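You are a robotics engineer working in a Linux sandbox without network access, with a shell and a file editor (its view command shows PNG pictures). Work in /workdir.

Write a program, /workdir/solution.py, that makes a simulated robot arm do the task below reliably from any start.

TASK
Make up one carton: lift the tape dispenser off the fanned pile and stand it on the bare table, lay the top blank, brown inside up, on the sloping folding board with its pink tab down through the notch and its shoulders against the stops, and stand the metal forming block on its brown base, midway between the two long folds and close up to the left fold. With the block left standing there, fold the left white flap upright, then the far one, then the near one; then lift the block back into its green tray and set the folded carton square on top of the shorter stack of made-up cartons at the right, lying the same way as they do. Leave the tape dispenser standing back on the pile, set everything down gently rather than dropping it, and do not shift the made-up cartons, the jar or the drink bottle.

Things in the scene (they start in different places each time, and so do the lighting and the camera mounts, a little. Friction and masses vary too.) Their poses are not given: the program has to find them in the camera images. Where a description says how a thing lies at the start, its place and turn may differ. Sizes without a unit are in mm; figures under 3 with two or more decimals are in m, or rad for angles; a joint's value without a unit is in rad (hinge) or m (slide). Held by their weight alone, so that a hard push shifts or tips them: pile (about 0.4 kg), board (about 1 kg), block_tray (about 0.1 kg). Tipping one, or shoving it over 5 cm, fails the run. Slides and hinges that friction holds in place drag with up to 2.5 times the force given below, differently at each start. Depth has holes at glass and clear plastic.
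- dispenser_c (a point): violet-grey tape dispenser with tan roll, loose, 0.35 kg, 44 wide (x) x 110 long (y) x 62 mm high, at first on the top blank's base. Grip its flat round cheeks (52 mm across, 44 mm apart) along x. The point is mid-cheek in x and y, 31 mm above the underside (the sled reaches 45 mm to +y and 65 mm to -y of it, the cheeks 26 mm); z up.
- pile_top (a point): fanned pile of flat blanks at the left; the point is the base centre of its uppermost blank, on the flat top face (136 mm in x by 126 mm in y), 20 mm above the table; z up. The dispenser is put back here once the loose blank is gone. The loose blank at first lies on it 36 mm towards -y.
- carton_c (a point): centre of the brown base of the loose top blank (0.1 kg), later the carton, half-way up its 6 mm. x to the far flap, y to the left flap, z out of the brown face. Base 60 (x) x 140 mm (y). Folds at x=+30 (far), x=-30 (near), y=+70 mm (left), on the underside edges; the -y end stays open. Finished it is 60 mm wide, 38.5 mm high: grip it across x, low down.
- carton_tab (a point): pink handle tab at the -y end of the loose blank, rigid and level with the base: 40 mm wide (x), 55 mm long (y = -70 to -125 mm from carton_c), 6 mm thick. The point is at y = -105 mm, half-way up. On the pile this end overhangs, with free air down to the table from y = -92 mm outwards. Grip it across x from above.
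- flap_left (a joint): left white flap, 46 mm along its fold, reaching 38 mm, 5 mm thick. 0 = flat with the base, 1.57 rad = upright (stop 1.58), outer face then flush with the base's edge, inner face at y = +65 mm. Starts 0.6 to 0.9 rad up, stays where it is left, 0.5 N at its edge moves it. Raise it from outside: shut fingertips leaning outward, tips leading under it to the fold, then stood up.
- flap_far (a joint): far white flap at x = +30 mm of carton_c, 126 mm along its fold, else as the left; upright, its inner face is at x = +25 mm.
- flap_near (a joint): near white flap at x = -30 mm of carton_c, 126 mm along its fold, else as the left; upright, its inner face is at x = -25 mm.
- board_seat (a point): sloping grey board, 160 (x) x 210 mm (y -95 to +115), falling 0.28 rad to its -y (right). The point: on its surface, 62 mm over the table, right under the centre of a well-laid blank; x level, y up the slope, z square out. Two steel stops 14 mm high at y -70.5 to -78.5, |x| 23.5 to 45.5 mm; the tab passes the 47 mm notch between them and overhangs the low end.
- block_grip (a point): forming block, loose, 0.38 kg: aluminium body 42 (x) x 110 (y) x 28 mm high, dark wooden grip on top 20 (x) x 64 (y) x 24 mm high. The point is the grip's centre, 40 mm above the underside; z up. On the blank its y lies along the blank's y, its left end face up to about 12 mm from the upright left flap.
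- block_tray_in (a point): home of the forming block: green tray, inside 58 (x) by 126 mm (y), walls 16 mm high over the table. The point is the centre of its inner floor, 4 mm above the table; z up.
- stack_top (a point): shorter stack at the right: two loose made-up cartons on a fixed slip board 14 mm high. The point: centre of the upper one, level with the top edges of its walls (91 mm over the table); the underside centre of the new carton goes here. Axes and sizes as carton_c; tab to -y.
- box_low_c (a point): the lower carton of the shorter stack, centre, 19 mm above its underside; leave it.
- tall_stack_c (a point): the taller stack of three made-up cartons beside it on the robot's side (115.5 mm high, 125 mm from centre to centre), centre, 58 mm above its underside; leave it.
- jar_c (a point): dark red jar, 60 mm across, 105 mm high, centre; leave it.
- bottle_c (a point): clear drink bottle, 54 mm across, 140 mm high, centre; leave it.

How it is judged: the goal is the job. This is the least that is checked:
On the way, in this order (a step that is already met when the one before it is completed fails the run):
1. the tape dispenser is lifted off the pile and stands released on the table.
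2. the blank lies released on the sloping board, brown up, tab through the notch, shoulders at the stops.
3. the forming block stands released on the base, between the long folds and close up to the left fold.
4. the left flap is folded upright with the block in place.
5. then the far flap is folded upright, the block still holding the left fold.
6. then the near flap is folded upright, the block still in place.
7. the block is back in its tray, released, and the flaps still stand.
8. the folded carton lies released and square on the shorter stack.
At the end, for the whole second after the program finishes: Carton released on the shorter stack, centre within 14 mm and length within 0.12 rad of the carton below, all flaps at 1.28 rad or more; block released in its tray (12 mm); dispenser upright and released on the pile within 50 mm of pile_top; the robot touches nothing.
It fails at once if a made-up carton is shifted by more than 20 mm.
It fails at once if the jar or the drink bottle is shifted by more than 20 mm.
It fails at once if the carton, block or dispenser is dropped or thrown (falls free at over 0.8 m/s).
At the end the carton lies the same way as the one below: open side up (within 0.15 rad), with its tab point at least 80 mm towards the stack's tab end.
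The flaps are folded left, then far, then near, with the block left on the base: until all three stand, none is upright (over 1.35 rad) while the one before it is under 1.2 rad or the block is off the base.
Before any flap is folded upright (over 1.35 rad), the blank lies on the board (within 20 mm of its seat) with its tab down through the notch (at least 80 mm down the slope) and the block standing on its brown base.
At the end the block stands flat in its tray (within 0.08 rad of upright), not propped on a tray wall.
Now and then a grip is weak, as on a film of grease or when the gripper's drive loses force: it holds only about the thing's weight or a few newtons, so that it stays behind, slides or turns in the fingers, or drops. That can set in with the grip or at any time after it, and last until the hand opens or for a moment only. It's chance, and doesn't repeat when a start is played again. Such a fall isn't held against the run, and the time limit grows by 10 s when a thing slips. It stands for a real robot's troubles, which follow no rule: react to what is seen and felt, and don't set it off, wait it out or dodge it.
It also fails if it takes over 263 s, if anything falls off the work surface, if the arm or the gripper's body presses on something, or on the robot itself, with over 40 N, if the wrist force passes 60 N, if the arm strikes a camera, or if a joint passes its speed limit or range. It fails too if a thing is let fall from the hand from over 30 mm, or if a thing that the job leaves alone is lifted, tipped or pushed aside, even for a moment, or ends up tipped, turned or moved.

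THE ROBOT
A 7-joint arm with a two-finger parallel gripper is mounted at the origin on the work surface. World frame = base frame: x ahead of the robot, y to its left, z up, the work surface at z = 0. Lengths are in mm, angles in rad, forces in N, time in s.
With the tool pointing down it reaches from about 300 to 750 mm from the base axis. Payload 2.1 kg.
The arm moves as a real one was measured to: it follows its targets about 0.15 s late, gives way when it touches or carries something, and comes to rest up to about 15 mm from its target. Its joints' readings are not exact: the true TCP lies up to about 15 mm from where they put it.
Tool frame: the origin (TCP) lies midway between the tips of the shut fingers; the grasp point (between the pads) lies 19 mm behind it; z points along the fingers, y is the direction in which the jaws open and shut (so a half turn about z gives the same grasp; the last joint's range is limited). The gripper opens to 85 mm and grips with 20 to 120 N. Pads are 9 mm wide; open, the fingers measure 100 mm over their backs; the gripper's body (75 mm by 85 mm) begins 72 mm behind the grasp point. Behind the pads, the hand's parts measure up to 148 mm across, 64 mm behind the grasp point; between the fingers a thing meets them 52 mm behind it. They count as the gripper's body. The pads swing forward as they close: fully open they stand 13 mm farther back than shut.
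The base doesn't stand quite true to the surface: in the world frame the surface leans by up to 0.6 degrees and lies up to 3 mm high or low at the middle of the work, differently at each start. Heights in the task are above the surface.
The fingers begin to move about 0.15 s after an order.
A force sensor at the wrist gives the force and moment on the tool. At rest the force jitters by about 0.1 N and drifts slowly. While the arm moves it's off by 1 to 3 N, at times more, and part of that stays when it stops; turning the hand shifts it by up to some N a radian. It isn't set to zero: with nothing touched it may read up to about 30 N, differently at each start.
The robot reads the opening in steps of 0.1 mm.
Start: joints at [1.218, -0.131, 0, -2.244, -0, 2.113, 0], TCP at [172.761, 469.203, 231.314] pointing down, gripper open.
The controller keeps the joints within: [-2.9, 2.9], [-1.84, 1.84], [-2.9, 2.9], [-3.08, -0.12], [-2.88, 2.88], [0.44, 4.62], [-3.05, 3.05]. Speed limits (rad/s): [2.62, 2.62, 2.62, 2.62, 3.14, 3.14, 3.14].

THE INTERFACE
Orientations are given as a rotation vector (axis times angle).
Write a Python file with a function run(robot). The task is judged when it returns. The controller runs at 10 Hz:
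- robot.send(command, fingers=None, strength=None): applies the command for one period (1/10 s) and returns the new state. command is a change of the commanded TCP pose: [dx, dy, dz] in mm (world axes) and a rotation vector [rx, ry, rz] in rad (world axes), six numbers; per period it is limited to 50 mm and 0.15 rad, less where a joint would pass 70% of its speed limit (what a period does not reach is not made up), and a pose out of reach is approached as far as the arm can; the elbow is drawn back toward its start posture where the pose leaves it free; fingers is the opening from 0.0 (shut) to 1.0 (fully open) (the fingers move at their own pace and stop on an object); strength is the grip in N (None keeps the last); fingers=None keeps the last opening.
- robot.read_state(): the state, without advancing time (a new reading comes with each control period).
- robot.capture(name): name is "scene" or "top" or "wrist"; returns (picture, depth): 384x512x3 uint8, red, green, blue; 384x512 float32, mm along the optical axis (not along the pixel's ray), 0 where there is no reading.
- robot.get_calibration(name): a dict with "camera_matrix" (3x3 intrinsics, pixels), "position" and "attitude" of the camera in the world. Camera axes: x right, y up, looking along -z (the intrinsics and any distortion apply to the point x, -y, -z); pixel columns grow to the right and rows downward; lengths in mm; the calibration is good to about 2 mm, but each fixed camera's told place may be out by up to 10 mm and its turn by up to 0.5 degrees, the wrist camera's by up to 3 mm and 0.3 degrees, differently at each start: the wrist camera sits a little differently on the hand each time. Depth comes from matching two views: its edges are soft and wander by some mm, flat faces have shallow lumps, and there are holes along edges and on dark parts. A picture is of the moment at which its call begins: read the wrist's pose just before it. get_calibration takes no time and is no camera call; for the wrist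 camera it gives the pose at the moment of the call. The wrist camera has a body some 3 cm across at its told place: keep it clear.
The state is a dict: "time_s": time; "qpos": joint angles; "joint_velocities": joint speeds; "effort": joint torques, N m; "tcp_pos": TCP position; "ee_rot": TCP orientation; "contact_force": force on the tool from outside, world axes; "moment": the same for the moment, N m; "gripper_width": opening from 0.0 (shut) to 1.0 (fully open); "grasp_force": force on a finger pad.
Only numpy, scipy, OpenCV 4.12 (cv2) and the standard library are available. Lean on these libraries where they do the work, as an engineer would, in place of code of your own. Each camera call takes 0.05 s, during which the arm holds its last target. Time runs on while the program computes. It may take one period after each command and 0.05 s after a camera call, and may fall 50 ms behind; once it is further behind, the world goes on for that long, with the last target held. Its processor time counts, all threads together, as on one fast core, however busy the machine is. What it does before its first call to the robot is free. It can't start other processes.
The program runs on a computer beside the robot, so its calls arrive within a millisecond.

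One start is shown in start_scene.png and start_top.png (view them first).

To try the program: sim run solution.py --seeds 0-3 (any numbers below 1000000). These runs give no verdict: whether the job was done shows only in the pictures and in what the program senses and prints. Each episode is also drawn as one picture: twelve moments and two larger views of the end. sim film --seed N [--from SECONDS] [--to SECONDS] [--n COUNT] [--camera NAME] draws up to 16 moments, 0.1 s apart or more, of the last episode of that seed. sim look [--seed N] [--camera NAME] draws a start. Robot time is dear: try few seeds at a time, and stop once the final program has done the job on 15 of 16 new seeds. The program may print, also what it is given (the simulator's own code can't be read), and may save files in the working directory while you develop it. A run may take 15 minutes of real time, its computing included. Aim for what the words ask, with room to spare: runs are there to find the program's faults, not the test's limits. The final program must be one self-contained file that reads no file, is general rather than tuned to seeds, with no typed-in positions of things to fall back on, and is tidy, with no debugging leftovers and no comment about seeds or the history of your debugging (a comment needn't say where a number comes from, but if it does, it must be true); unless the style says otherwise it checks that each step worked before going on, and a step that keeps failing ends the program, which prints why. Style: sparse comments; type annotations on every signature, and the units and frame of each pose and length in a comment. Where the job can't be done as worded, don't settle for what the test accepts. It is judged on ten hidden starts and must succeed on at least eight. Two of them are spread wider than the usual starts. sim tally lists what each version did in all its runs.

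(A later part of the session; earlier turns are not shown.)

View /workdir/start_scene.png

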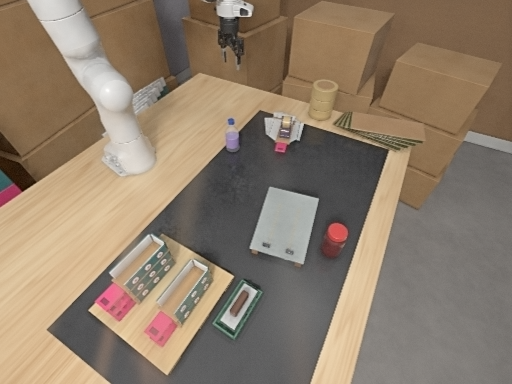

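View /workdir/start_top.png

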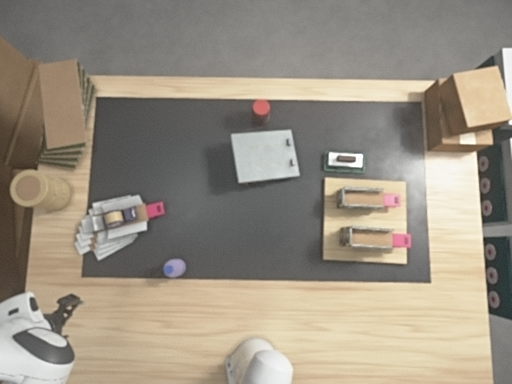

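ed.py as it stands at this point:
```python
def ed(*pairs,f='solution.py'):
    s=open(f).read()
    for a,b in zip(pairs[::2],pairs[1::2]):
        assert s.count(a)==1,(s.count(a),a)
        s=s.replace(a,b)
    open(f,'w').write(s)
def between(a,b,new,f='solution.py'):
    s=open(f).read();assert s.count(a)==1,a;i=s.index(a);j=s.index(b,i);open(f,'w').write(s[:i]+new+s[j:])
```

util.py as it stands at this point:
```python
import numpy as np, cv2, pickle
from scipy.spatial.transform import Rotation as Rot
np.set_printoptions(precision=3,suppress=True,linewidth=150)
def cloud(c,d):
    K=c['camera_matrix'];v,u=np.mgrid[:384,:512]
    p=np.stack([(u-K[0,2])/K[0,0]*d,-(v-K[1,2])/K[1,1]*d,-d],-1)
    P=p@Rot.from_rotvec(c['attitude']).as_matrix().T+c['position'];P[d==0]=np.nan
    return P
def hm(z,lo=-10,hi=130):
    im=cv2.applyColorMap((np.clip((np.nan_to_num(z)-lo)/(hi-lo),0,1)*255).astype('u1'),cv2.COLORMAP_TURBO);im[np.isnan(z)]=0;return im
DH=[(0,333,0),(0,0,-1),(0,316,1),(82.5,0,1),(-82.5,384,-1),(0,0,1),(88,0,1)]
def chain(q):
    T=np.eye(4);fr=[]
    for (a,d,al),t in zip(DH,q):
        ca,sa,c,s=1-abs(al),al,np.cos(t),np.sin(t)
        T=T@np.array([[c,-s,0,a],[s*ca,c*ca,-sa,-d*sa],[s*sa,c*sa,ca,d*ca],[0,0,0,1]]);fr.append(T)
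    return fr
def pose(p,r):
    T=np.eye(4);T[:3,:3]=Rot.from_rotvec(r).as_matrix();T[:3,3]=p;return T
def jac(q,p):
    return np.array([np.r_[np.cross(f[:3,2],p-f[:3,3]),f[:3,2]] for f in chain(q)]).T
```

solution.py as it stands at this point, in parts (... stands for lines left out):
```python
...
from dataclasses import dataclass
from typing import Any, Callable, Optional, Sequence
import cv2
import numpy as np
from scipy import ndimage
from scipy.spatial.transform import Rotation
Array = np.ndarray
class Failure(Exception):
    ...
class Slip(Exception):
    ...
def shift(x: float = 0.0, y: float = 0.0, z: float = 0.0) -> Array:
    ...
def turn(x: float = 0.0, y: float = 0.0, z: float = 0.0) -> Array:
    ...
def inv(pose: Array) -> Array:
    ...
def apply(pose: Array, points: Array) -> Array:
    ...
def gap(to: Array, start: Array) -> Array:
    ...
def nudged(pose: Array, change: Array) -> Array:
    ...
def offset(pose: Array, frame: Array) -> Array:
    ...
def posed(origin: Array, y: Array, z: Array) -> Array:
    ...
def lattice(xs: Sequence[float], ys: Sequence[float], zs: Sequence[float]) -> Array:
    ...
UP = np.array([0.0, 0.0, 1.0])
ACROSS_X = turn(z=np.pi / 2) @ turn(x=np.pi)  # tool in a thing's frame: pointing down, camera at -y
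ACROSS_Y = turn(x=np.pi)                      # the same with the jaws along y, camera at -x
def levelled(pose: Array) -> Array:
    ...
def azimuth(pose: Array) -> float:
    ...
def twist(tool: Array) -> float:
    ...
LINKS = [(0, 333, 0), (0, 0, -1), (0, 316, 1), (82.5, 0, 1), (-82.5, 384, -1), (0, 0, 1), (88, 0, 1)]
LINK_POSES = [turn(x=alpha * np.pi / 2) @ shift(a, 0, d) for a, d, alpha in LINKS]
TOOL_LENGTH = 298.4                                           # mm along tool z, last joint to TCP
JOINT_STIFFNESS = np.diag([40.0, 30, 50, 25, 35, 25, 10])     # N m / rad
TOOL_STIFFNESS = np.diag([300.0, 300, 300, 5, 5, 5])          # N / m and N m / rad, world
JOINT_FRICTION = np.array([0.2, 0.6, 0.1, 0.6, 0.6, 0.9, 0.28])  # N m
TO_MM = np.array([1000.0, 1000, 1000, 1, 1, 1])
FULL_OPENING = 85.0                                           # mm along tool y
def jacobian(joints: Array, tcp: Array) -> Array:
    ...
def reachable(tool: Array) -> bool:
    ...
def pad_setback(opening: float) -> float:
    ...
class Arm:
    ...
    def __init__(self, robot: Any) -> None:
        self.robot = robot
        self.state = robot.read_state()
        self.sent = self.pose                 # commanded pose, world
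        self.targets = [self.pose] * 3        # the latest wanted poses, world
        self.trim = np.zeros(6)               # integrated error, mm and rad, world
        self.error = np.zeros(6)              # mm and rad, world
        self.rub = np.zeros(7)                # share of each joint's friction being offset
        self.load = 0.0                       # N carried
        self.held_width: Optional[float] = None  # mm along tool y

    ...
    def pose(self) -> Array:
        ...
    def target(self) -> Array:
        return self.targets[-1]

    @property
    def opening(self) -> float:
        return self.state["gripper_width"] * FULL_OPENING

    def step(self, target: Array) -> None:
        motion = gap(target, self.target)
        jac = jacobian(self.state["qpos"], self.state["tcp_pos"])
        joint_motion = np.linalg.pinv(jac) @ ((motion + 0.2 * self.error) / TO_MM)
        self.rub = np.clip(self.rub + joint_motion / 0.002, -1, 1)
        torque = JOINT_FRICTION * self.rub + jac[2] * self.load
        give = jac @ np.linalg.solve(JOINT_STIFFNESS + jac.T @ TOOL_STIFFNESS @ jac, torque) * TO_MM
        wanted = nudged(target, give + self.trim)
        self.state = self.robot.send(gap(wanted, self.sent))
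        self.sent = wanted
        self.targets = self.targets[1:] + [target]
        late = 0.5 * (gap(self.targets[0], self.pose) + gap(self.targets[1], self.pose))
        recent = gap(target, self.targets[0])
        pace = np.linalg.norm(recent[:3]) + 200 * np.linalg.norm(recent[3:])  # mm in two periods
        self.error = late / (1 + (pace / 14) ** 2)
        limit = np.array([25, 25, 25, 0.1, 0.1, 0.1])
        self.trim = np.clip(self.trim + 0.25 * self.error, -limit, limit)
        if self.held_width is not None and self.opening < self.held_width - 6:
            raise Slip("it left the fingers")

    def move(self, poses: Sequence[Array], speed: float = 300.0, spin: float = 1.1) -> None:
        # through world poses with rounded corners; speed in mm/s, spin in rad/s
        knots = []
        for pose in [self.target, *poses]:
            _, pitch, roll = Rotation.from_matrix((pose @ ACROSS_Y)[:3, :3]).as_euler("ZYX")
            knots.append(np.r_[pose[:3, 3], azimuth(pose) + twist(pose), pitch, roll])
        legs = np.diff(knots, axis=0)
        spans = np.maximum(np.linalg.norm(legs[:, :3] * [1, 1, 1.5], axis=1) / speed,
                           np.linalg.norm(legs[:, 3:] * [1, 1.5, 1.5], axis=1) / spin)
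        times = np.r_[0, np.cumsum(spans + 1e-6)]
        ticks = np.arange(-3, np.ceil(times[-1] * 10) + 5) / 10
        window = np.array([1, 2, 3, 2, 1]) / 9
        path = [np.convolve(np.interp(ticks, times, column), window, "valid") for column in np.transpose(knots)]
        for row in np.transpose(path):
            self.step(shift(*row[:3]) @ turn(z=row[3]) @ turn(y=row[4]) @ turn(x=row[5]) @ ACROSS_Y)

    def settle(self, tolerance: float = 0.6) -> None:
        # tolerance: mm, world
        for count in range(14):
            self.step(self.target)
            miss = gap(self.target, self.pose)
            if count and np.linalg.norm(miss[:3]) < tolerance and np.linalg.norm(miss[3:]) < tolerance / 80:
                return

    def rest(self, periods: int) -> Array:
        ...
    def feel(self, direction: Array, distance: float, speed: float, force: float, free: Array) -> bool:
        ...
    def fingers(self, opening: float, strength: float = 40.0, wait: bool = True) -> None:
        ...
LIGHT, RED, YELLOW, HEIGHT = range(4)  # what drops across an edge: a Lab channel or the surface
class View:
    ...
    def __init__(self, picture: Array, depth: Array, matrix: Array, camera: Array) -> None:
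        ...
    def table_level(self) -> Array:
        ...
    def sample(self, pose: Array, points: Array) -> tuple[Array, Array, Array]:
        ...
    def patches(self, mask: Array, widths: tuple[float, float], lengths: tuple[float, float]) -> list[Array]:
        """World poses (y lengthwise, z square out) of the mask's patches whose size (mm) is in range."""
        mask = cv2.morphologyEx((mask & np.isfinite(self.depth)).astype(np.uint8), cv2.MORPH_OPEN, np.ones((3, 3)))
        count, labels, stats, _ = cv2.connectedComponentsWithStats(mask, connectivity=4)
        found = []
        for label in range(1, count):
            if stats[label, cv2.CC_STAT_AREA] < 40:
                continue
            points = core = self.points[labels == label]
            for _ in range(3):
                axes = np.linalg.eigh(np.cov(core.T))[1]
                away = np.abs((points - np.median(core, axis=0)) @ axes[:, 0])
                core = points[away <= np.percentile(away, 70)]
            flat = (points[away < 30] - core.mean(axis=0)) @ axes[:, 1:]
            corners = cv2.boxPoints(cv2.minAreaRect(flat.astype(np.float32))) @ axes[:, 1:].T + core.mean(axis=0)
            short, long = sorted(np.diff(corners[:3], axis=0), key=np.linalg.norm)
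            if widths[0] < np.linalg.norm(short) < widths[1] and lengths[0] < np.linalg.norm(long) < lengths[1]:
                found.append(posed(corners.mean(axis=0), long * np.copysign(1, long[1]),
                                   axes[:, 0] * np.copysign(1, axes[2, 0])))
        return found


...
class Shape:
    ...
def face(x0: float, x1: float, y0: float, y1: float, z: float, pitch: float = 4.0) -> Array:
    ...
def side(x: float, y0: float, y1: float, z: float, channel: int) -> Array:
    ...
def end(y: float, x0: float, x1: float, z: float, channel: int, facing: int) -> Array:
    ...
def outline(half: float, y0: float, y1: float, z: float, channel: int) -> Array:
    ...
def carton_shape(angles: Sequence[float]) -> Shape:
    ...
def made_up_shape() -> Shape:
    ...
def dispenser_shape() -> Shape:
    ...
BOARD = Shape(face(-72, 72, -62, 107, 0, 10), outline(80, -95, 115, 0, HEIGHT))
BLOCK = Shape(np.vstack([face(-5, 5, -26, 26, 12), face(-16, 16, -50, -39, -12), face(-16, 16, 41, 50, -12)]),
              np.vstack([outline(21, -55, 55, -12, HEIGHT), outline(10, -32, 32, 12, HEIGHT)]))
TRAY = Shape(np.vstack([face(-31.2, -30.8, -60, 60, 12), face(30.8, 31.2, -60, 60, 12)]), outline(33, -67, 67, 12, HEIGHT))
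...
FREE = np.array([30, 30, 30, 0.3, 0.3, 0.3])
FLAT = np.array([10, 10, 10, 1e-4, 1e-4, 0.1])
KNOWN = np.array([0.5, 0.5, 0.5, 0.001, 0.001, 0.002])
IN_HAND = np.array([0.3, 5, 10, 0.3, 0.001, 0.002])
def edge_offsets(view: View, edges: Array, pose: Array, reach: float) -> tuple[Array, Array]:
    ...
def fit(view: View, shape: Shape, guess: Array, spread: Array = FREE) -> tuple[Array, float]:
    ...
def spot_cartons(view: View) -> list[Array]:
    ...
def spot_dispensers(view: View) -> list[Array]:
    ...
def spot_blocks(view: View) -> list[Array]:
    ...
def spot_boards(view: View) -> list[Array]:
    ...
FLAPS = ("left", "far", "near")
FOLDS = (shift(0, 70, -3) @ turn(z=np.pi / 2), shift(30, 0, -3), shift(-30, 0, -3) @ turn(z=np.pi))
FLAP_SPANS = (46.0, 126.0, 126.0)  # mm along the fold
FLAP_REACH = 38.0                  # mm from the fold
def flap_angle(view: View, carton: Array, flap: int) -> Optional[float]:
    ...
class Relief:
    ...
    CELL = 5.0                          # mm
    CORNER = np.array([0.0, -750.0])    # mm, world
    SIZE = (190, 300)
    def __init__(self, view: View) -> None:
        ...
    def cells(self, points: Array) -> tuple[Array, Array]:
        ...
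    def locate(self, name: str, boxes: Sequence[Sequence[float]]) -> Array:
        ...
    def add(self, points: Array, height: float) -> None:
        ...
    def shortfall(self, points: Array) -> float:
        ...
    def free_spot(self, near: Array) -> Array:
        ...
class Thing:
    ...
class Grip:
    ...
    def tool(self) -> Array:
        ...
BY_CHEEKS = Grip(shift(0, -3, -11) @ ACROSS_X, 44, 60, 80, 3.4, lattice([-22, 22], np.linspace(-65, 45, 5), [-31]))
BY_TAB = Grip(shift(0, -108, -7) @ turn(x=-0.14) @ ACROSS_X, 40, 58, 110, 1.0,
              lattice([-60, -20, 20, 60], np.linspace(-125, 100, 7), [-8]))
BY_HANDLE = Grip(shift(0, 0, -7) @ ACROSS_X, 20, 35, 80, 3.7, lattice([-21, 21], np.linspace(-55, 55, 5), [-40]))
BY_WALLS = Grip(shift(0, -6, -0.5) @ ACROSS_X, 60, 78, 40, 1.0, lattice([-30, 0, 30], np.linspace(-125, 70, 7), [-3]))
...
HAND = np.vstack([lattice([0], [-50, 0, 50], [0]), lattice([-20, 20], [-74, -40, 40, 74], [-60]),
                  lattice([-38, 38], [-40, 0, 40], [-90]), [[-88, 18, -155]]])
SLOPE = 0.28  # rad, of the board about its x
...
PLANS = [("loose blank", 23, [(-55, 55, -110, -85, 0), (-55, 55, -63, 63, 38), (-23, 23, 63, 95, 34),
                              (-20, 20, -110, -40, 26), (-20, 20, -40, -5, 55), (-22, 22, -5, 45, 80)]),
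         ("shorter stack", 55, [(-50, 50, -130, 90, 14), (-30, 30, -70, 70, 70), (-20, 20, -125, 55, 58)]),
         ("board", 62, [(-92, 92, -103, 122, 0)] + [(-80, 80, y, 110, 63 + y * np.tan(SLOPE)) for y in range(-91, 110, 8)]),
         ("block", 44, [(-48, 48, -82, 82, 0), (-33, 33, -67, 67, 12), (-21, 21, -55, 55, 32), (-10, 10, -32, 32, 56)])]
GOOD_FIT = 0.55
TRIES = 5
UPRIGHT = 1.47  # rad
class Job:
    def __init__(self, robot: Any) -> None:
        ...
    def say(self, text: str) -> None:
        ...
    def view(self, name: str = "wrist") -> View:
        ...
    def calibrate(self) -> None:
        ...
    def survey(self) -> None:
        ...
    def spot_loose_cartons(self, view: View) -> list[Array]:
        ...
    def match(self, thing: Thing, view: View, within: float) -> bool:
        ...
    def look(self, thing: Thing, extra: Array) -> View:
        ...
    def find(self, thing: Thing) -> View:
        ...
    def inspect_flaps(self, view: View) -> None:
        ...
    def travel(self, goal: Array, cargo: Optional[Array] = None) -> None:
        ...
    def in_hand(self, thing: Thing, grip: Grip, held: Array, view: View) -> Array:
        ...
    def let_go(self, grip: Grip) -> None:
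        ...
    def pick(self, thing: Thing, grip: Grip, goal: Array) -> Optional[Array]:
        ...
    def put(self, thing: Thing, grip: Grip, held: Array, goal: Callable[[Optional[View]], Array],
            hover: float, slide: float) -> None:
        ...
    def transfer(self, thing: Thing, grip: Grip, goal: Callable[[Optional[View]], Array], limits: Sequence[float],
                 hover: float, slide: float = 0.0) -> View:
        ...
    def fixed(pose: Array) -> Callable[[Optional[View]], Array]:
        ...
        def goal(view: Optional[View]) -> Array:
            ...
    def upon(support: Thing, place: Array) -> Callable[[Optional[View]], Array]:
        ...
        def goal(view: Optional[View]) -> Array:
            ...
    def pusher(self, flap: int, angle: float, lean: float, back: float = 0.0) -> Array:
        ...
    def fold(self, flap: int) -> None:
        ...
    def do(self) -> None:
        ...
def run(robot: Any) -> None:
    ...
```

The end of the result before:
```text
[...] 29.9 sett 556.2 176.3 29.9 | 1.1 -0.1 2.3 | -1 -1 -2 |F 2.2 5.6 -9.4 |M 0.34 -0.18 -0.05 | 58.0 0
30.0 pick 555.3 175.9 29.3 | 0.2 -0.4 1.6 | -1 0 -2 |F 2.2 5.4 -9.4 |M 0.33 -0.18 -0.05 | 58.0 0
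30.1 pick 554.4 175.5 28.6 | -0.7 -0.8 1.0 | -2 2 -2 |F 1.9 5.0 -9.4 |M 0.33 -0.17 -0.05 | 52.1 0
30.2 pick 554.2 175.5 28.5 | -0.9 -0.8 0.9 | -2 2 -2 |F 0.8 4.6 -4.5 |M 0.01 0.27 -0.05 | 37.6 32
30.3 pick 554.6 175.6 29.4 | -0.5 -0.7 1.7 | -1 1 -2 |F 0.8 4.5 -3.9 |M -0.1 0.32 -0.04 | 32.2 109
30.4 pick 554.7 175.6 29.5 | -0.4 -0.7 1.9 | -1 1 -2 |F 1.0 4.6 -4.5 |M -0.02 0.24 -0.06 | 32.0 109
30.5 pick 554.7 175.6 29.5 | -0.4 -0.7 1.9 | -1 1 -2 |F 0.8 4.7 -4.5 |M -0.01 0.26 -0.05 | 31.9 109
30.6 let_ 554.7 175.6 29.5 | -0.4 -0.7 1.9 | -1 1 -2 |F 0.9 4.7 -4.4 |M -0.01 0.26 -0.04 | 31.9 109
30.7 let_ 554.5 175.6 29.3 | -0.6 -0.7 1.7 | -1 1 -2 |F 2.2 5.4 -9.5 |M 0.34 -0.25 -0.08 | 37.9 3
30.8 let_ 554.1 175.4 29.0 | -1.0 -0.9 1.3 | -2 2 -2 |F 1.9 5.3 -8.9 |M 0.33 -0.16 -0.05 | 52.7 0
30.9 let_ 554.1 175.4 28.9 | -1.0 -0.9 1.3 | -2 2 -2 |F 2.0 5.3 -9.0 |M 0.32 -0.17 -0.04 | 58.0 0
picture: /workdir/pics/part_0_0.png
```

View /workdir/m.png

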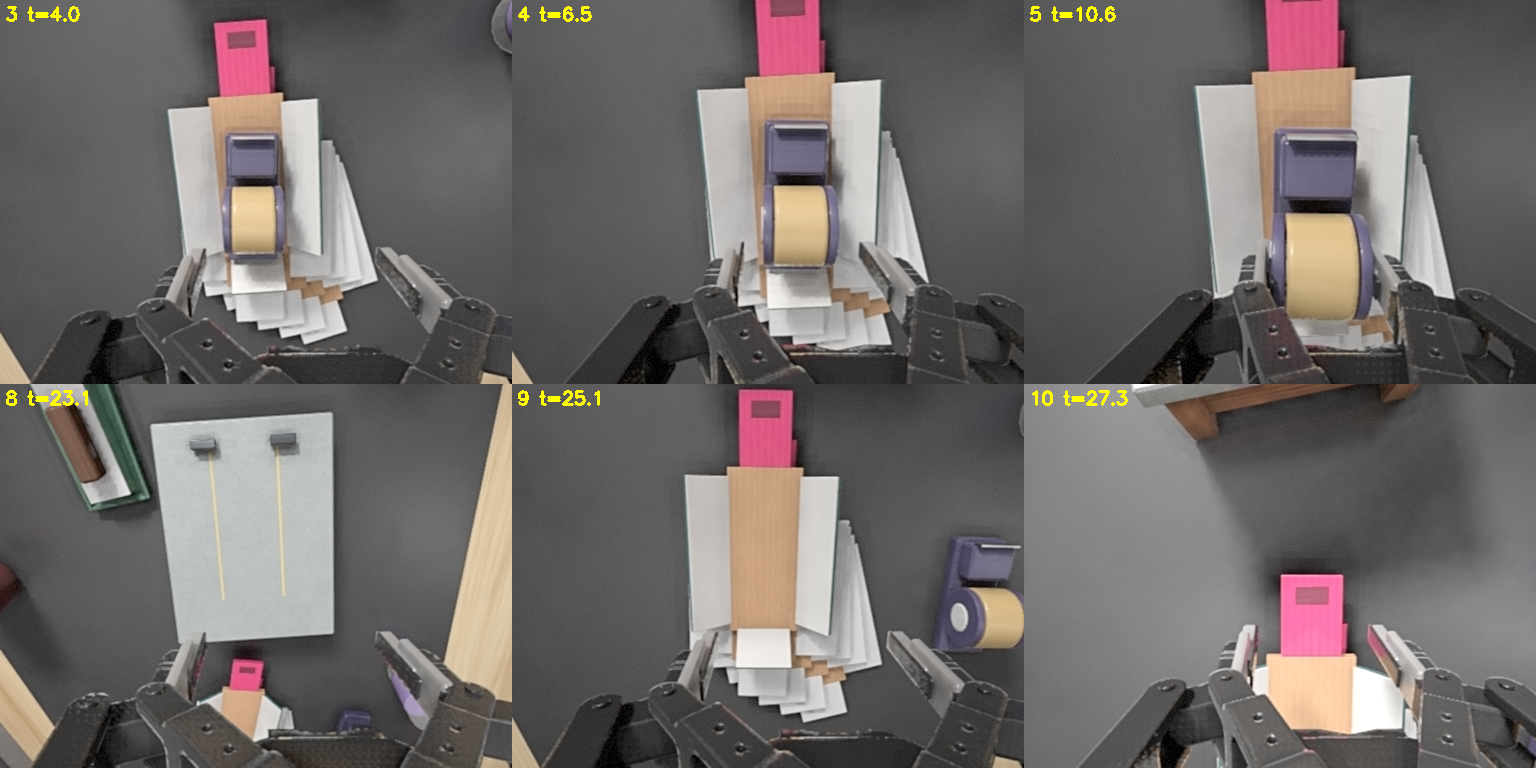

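```bash
cd /workdir; python3 - <<'E'
from ed import *
between('    def step(self','    def move(self','''    def step(self, target: Array, correction: Array = np.zeros(6)) -> None:
        # target: world pose, mm; correction: an error to take out at once, mm and rad, world
        jac = jacobian(self.state["qpos"], self.state["tcp_pos"])
        to_joints = np.linalg.pinv(jac) / TO_MM
        motion = to_joints @ gap(target, self.target)
        self.rub = np.clip(self.rub + motion / 0.001 + to_joints @ correction / RUBC, -1, 1)
        self.trim = np.clip(self.trim + correction, -TRIM_LIMIT, TRIM_LIMIT)
        torque = JOINT_FRICTION * self.rub + jac[2] * self.load
        give = np.linalg.solve(JOINT_STIFFNESS + jac.T @ TOOL_STIFFNESS @ jac, torque) + EXTRA_LAG * motion
        wanted = nudged(target, jac @ give * TO_MM + self.trim)
        self.state = self.robot.send(gap(wanted, self.sent))
        self.sent = wanted
        self.targets = self.targets[1:] + [target]
        recent = gap(self.targets[1], self.targets[0])
        pace = np.linalg.norm(recent[:3]) + 200 * np.linalg.norm(recent[3:])  # mm per period
        if pace > 0.2:
            error = 0.3 * gap(self.targets[0], self.pose) + 0.7 * gap(self.targets[1], self.pose)
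            self.trim += KI * error / (1 + (pace / 8) ** 2)
        if self.held_width is not None and self.opening < self.held_width - 6:
            raise Slip("it left the fingers")

''')
between('        for count in range(14)','    def rest(','''        for _ in range(3):
            self.step(self.target)
        for _ in range(5):
            miss = gap(self.target, self.pose)
            if np.linalg.norm(miss[:3]) < tolerance and np.linalg.norm(miss[3:]) < tolerance / 80:
                return
            self.step(self.target, KS * miss)
            self.step(self.target)
            self.step(self.target)

''')
ed('''        self.error = np.zeros(6)              # mm and rad, world
''','','TO_MM = ','''EXTRA_LAG = np.array([0, 0, 0, 0, 0.5, 0.4, 0.5])             # periods by which the wrist's joints trail the rest
TRIM_LIMIT = np.array([25, 25, 25, 0.1, 0.1, 0.1])            # mm and rad, world
KI, KS, RUBC = 0.2, 0.7, 0.002
TO_MM = ''','tolerance: float = 0.6','tolerance: float = 0.8')
E
cat solution.py - > probe3.py <<'E'
import pickle
def run(robot):
    global JOINT_FRICTION,KI,KS,RUBC
    np.set_printoptions(precision=1,suppress=True,linewidth=170)
    a=Arm(robot);L=[];st=a.step
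    def step(*x):
        st(*x);L.append((-(0.3*gap(a.targets[0],a.pose)+0.7*gap(a.targets[1],a.pose)),a.state,a.sent,a.rub.copy(),a.trim.copy()))
    a.step=step
    for fr,KI,RUBC in (([.2,.6,.1,.6,.6,.9,.28],.2,.002),([.3,.7,.2,.7,.7,1.0,.3],.2,.004),([.2,.5,.1,.5,.7,1.1,.3],.2,.002)):
        JOINT_FRICTION=np.array(fr);print(fr,KI,RUBC)
        for p in ([560,280],[450,0],[660,-150],[520,-350]):
            T=shift(*p,240)@ACROSS_X;a.move([shift(z=40)@a.target,shift(z=40)@T,T]);n0=len(L);a.settle();n=len(L)
            a.feel(-UP,30,30,30,a.rest(1));m=len(L);a.settle();k=len(L);a.feel(-UP,8,9,30,a.rest(1));E=np.array([l[0] for l in L])
            print(' arrive',E[n0+2,:3],n-n0,E[n-1,:3],'desc',abs(E[n:m,:3]).max(0),E[m+2,:3],k-m,E[k-1,:3],'slow',abs(E[k:,:3]).max(0),E[-1,3:]*1000)
    pickle.dump(L,open('data/p3.pkl','wb'))
E
sim run probe3.py --seeds 2
```

```text
seed 2: ran (90.9 s)
  peaks (forces smoothed over 0.04 s; joint_speed as a share of its limit): {'wrist_N': 2.22, 'joint_speed': 0.44}
  printed:
    [0.2, 0.6, 0.1, 0.6, 0.6, 0.9, 0.28] 0.2 0.002
     arrive [ 0.5  0.1 -5.5] 15 [-0.6  0.2 -0.1] desc [2.1 2.5 1.4] [-0.5 -0.2 -1.5] 18 [ 0.6 -1.   1.5] slow [2.9 1.8 1.3] [0.9 2.5 1.2]
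     arrive [-2.5  0.6 -4. ] 18 [ 0.1 -1.4  0.9] desc [0.6 2.1 2.2] [-0.8  0.2 -1.5] 18 [ 0.9 -0.9  1. ] slow [2.4 0.9 1. ] [ 1.9  1.9 -2.3]
     arrive [ 2.2 -0.4 -4.3] 18 [1.  0.9 0.7] desc [1.3 1.  4.1] [-0.6 -0.1 -1.4] 18 [1.3 0.3 1.1] slow [1.7 0.9 1.7] [ 2.6  1.2 -0. ]
     arrive [-1.  -0.6 -4. ] 18 [-3.  -3.  -0.5] desc [3.1 3.1 1.2] [-0.6  0.2 -1.5] 18 [ 1.1 -0.3  1.3] slow [2.6 1.5 1.3] [-1.9  3.3  2.1]
    [0.3, 0.7, 0.2, 0.7, 0.7, 1.0, 0.3] 0.2 0.004
     arrive [ 1.9  0.4 -4.6] 18 [ 2.  -1.7 -0.6] desc [1.8 1.5 1.4] [-0.  -1.5 -1.6] 18 [1.  0.7 1. ] slow [1.5 1.3 1.5] [-2.9  1.1 -1.6]
     arrive [-1.3 -1.  -4.7] 18 [-0.6 -0.1 -0. ] desc [0.5 1.5 1.7] [-0.8  0.3 -1.6] 9 [ 0.1  0.4 -0.6] slow [0.7 0.6 1.8] [-2.2 -1.1  2.3]
     arrive [ 2.9 -0.3 -4.3] 18 [ 0.6  0.5 -0.3] desc [1.8 2.1 1.3] [-0.4  2.3 -1.5] 18 [0.  0.3 0.4] slow [1.8 0.8 0.9] [ 2.2  1.7 -0.6]
     arrive [-0.6  0.6 -4.5] 18 [-0.5  0.4 -0.4] desc [0.9 0.6 1.5] [-0.1  0.9 -1.5] 18 [ 0.6 -1.1  0.4] slow [1.5 1.1 1.2] [ 2.4  0.9 -2.6]
    [0.2, 0.5, 0.1, 0.5, 0.7, 1.1, 0.3] 0.2 0.002
     arrive [ 2.8  0.1 -3.4] 18 [ 2.  -5.4  1.5] desc [2.1 5.4 2.3] [-0.1 -1.2 -1.5] 18 [ 0.6 -0.3 -0.4] slow [0.7 1.4 0.7] [-4.2 -2.9  1.6]
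     arrive [-1.6 -0.2 -3.4] 18 [ 1.2 -0.5  2.4] desc [1.2 2.3 4. ] [-0.7 -1.9 -1.5] 18 [-2.1 -0.7 -1.2] slow [2.4 0.8 1.9] [-2.8  0.5 -1.4]
     arrive [ 3.1 -2.1 -4.3] 18 [2.7 1.6 1.6] desc [2.8 2.1 3.9] [-0.3  1.5 -1.4] 18 [-0.8  0.1 -0.8] slow [1.2 0.5 1.1] [ 1.9 -0.2  0. ]
     arrive [-0.3  1.2 -3.6] 15 [-0.4 -0.1 -0. ] desc [1.3 1.6 0.8] [ 0.1  1.2 -1.5] 15 [-0.4  0.4 -0.3] slow [0.8 1.1 1. ] [ 0.9 -0.7 -3.6]
seed 2 drawn, picture: /workdir/pics/film_13_2.png
1 run
```

```bash
cd /workdir; which gcc cc clang; cat > sur.py <<'E'
from util import *
from scipy.optimize import least_squares
MS=[4.97,.65,3.23,3.59,1.23,1.67,1.9];CM=np.array([[0,0,-.05],[0,-.03,0],[.028,.039,-.067],[-.053,.104,.027],[-.012,.041,-.038],[.06,-.014,-.01],[0,0,.13]]);IN=[.01,.008,.025,.02,.02,.004,.008]
def mats(q):
    fr=chain(q);M=np.zeros((7,7))
    for i,f in enumerate(fr):
        J=jac(q,f[:3,3]+f[:3,:3]@CM[i]*1000);J[:3]/=1000;J[:,i+1:]=0;M+=MS[i]*J[:3].T@J[:3]+IN[i]*J[3:].T@J[3:]
    J=jac(q,fk(q)[:3,3]);J[:3]/=1000;return M,J
def fk(q):
    T=chain(q)[-1].copy();T[:3,3]+=298.426*T[:3,2];return T
def ik(T,q):
    q=q.copy();k=[0,1,3,4,5,6]
    for _ in range(3):
        C=fk(q);q[k]+=np.linalg.solve(jac(q,C[:3,3])[:,k],np.r_[T[:3,3]-C[:3,3],Rot.from_matrix(T[:3,:3]@C[:3,:3].T).as_rotvec()])
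    return q
Kq=np.array([40,30,50,25,35,25,10.]);Dq=np.array([4,6,5,5,3,2,1.])
X0=np.r_[np.log([400,15,37,2]),np.log(Kq),np.log(Dq),np.log([.5,.7,.5,.7,.7,1,.3]),np.log([.2]*4+[.08]*3),np.log([.03,.03]),0]
def period(X,q,v,c0,c1,M,J):
    P=np.exp(X);I=np.eye(7);A=J[:3].T@J[:3];B=J[3:].T@J[3:];dt=.0125
    K=P[:,0,None,None]*A+P[:,1,None,None]*B+P[:,4:11,None]*I;D=P[:,2,None,None]*A+P[:,3,None,None]*B+P[:,11:18,None]*I;F=P[:,18:25];MM=M+P[:,25:32,None]*I
    H=MM/dt+D+K*dt/2
    for s in range(8):
        u=1/(1+np.exp(-((s+.5)*dt-P[:,32])/P[:,33]*4));c=c0+(c1-c0)*u[:,None]
        b=np.einsum('nij,nj->ni',MM,v)/dt+np.einsum('nij,nj->ni',K,c-q)-X[:,34,None]*J[2];v=v.copy()
        for it in range(4):
            for j in range(7):
                r=b[:,j]-(H[:,j]*v).sum(1)+H[:,j,j]*v[:,j];v[:,j]=np.sign(r)*np.maximum(abs(r)-F[:,j],0)/H[:,j,j]
        q=q+v*dt
    return q,v
if __name__=='__main__':
  import sys
  n=sys.argv[1];L=pickle.load(open(f'data/{n}.pkl','rb'))
  if n=='p3': L=[(l[2],l[1]) for l in L][:420]
  else: L=[(pose(l[0],l[1]),l[2]) for l in (L[0] if n=='p1' else L)]
  Q=np.array([l[1]['qpos'] for l in L]);V=np.array([l[1]['joint_velocities'] for l in L]);tt=[l[1]['time_s'] for l in L]
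  C=[ik(l[0],q+np.eye(7)[2]*v*.12) for l,q,v in zip(L,Q,V)];MJ=[mats(q) for q in Q];W=np.r_[1,1,1,.2,.2,.2]*1000
  def sim(X):
    q=np.tile(Q[0],(len(X),1));v=q*0+V[0];o=[]
    for i in range(1,len(L)):
        if tt[i]-tt[i-1]>.15: q,v=period(X,q,v,C[i-1],C[i-1],*MJ[i])
        q,v=period(X,q,v,C[i-1],C[i],*MJ[i]);o.append((q-Q[i])@MJ[i][1].T*W/(1+np.linalg.norm(V[i])*4))
    return np.hstack(o+[(X-X0)*2])
  r=least_squares(lambda x:sim(x[None])[0],X0,lambda x:(lambda R:(R[1:]-R[0]).T/.02)(sim(np.vstack([x,x+.02*np.eye(len(x))]))),max_nfev=14)
  P=np.exp(r.x);print(n,r.fun[:-35].reshape(-1,6).std(0),P[:4],P[4:11],P[11:18],P[18:25],P[25:32],P[32:34],r.x[34],sep='\n');np.save(f'data/x_{n}.npy',r.x)
E
export OMP_NUM_THREADS=1; for n in p1 p2 p3; do python3 sur.py $n > data/f$n.txt & done; wait; cat data/fp?.txt
```

```text
p1
[0.621 0.514 0.438 0.306 0.347 0.394]
[302.849   4.622  12.102   1.287]
[124.77   51.779 184.16   99.183  31.129  32.327   6.706]
[19.595 10.367 19.169 21.687  3.582  3.508  0.54 ]
[0.51  0.59  1.121 1.602 0.772 1.337 0.271]
[0.364 0.083 0.203 0.471 0.069 0.24  0.08 ]
[0.085 0.019]
1.0070165005484037
p2
[0.471 0.336 0.473 0.263 0.189 0.209]
[326.473   4.947  16.708   0.657]
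[297.382  22.658 381.107  54.8    39.533  43.438   3.505]
[30.759  4.033 29.658 11.361  4.126  6.41   0.413]
[0.643 0.476 0.607 1.034 1.008 1.704 0.168]
[0.213 0.113 0.203 0.251 0.078 0.074 0.044]
[0.11  0.025]
0.9254398942117883
p3
[0.743 0.695 0.557 0.356 0.359 0.266]
[459.395   7.29   27.376   1.35 ]
[257.764  37.074 419.135  76.756  40.307  42.889   5.093]
[17.232  5.844 24.243 14.277  5.562  6.698  0.6  ]
[1.74  0.699 3.069 1.171 0.907 1.812 0.231]
[1.293 0.08  0.217 0.556 0.071 0.094 0.062]
[0.107 0.02 ]
1.3726384941481158
which: no gcc in (/usr/local/sbin:/usr/local/bin:/usr/sbin:/usr/bin:/sbin:/bin)
which: no cc in (/usr/local/sbin:/usr/local/bin:/usr/sbin:/usr/bin:/sbin:/bin)
which: no clang in (/usr/local/sbin:/usr/local/bin:/usr/sbin:/usr/bin:/sbin:/bin)
```

```bash
cd /workdir; python3 - <<'E'
from ed import *
ed('0.3 * gap(self.targets[0], self.pose) + 0.7 * gap','LAG * gap(self.targets[0], self.pose) + (1 - LAG) * gap','(pace / 8)','(pace / PACE)','KI, KS, RUBC = 0.2, 0.7, 0.002','KI, KS, RUBC, LAG, PACE, RUBM = 0.2, 0.7, 0.002, 0.3, 8, 0.001','motion / 0.001','motion / RUBM')
E
cat > tune.py <<'E'
from sur import *
import solution as S, multiprocessing as mp
XS=[np.load(f'data/x_p{i}.npy') for i in (1,2,3)]
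class R:
    def __init__(s,X,T):
        s.X=X[None];q=np.array([0,0,0,-2.2,0,2.2,-1.5]);q=ik(T,ik(T,q));s.q=q[None];s.v=s.q*0;s.c=q;s.T=fk(q)
    def read_state(s):
        T=fk(s.q[0]);return dict(qpos=s.q[0],tcp_pos=T[:3,3],ee_rot=Rot.from_matrix(T[:3,:3]).as_rotvec(),contact_force=np.zeros(3),gripper_width=1)
    def send(s,c,*a):
        s.T=S.nudged(s.T,c);c1=ik(s.T,s.c);s.q,s.v=period(s.X,s.q,s.v,s.c,c1,*mats(s.q[0]));s.c=c1;return s.read_state()
Y0=np.r_[np.log([.6,.5,1,1.1,.8,1.4,.19]),np.log([.2,.7,.002,8,.001]),.3,0,0,0,0,0,0,0,np.log([350,5.5,37,75,37,40])]
def setp(y):
    e=np.exp(y);S.JOINT_FRICTION=e[:7];S.KI,S.KS,S.RUBC,S.PACE,S.RUBM=e[7:12];S.LAG=y[12];S.EXTRA_LAG=y[13:20]
    S.JOINT_STIFFNESS=np.diag([220,e[22],320,e[23],e[24],e[25],5]);S.TOOL_STIFFNESS=np.diag([e[20]]*3+[e[21]]*3)
def cost(arg,show=False):
    y,seed=arg;setp(y);c=[];rg=np.random.default_rng(seed)
    for X in XS:
        a=S.Arm(R(X,S.shift(520,50,150)@S.ACROSS_X));E=[];st=a.step
        def step(*x): st(*x);E.append(S.gap(a.pose,a.target))
        a.step=step
        for i in range(3):
            T=S.shift(rg.uniform(420,650),rg.uniform(-300,300),rg.uniform(60,150))@S.turn(x=.28*(i==1))@S.ACROSS_X;d=T[:3,2]
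            a.move([S.shift(z=30*(i>0))@T,T]);n0=len(E);a.settle();n=len(E)
            a.feel(d,25,30,30,a.rest(1));m=len(E);a.settle();k=len(E);a.feel(d,7,9,30,a.rest(1));e=np.array(E);e[:,:3]=e[:,:3]@T[:3,:3];N=np.linalg.norm
            c.append(.5*N(e[n-1,:3])**2+.4*N(e[n:m,:2],axis=1).max()**2+.4*N(e[m+1:k,:3],axis=1).max()**2+N(e[k-1,:3])**2+N(e[k:,:2],axis=1).max()**2+(N(e[-1,3:])*100)**2+.06*(n-n0+k-m))
            if show: print('arrive',e[n0+2,:3].round(1),n-n0,e[n-1,:3].round(1),'desc',abs(e[n:m,:2]).max(0).round(1),k-m,e[k-1,:3].round(1),'slow',abs(e[k:,:2]).max(0).round(1))
    return np.mean(c)
if __name__=='__main__':
    print(cost((Y0,0),True));y=Y0.copy();sg=np.r_[[.2]*7,.4,.3,.5,.4,.4,.15,[.15]*7,[.12]*6];rg=np.random.default_rng(0)
    with mp.Pool(4) as p:
        for g in range(16):
            Z=rg.normal(size=(12,len(y)))*sg*.93**g;Y=y+np.r_[Z,-Z];c=np.array(p.map(cost,[(v,g+1) for v in Y]));o=np.argsort(c)[:6];y=Y[o].mean(0);print(g,c[o].mean().round(2),np.median(c).round(2),flush=True)
    print(np.exp(y[:12]).round(4).tolist(),y[12:20],np.exp(y[20:]));print(cost((y,0),True));np.save('data/y.npy',y)
E
export OMP_NUM_THREADS=1; time python3 tune.py
```

```text
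arrive [-3.3  0.7  3.8] 15 [-0.1 -0.7 -0.3] desc [0.3 0.8] 18 [ 0.1 -0.  -0.2] slow [0.4 1.4]
arrive [ 0.9 -1.   2.9] 15 [ 0.2  0.1 -0.6] desc [2.  1.2] 6 [0.3 0.5 0.5] slow [0.5 0.7]
arrive [-3.   2.4  7.8] 15 [-0.6 -0.1  0.1] desc [0.8 0.2] 18 [ 0.  -0.3  0.1] slow [0.1 1.6]
arrive [2.5 2.5 6.1] 18 [-0.4 -0.2  1.5] desc [0.5 0.4] 15 [-0.2 -0.6 -0.2] slow [0.5 1.5]
arrive [-2.5 -0.3  9.5] 18 [-0.3  1.3 -3.4] desc [0.8 2.5] 12 [ 0.2 -0.5 -0.5] slow [0.1 1.2]
arrive [-0.1 -3.6  5.6] 18 [ 0.4 -0.9  1. ] desc [0.7 0.8] 18 [-0.2 -0.5  0.1] slow [0.9 1.1]
arrive [-1.3  0.2  4.3] 15 [-0.1 -0.   0.5] desc [0.2 1.4] 9 [ 0.1  0.1 -0.2] slow [0.2 0.7]
arrive [ 2.1 -0.2  3.3] 9 [-0.4  0.2 -0.5] desc [1.  0.9] 9 [-0.3  0.4 -0.2] slow [0.3 0.7]
arrive [-1.2 -1.1  5.6] 18 [ 0.4 -0.2 -0.2] desc [0.6 0.2] 18 [ 0.3 -0.4  0.3] slow [0.5 1.1]
7.865840417937073
0 5.12 10.07
1 4.57 6.7
2 3.57 4.54
3 3.13 3.79
4 2.98 3.88
5 3.11 3.92
6 3.11 3.79
7 2.7 3.33
8 2.59 3.28
9 2.28 2.71
10 2.35 2.68
11 2.39 2.64
12 2.45 2.67
13 2.34 2.65
14 2.48 3.06
15 2.52 2.82
[0.5338, 0.3834, 1.021, 0.9087, 0.6167, 1.7479, 0.1469, 0.2041, 0.6171, 0.0008, 8.8426, 0.0008] [ 0.847 -0.176  0.169  0.03   0.088 -0.199  0.26   0.003] [418.885   5.032  35.496  65.663  34.103  38.81 ]
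arrive [-1.4  0.7  1.8] 18 [ 0.3 -0.   0.3] desc [0.3 0.3] 3 [ 0.1 -0.3 -0.1] slow [0.1 0.3]
arrive [-1.4 -0.2  2.3] 15 [ 0.3  0.2 -0.6] desc [1.4 1.1] 3 [ 0.1 -0.3 -0.1] slow [0.6 0.3]
arrive [-2.6 -0.7  5. ] 15 [-0.   0.1  0.2] desc [0.2 0.6] 3 [-0.2 -0.  -0.1] slow [0.3 0.2]
arrive [0.4 0.7 2.3] 12 [-0.2 -0.1 -0.3] desc [0.4 0.8] 3 [-0.2 -0.2  0.1] slow [0.2 0.4]
arrive [ 0.1 -1.   6.9] 18 [ 0.   0.5 -0.7] desc [0.5 0.5] 6 [-0.2  0.2  0. ] slow [0.4 0.3]
arrive [-2.1 -3.2  4.8] 15 [-0.3  0.5 -0. ] desc [0.6 0.8] 3 [-0.2  0.1  0.5] slow [0.2 0.6]
arrive [0.3 1.1 2.3] 18 [-0.1 -0.5 -0.1] desc [0.2 0.6] 3 [-0.1  0.1 -0.3] slow [0.1 0.4]
arrive [0.7 0.3 3. ] 6 [-0.8  0.3  0. ] desc [1.1 0.7] 3 [-0.2  0.  -0.4] slow [0.3 0.4]
arrive [ 0.3 -2.4  4.7] 15 [-0.4  0.1 -0.2] desc [0.4 0.3] 3 [-0.3 -0.  -0.3] slow [0.3 0.3]
2.078388999148874

real	6m12.982s
user	22m48.807s
sys	0m0.401s
```

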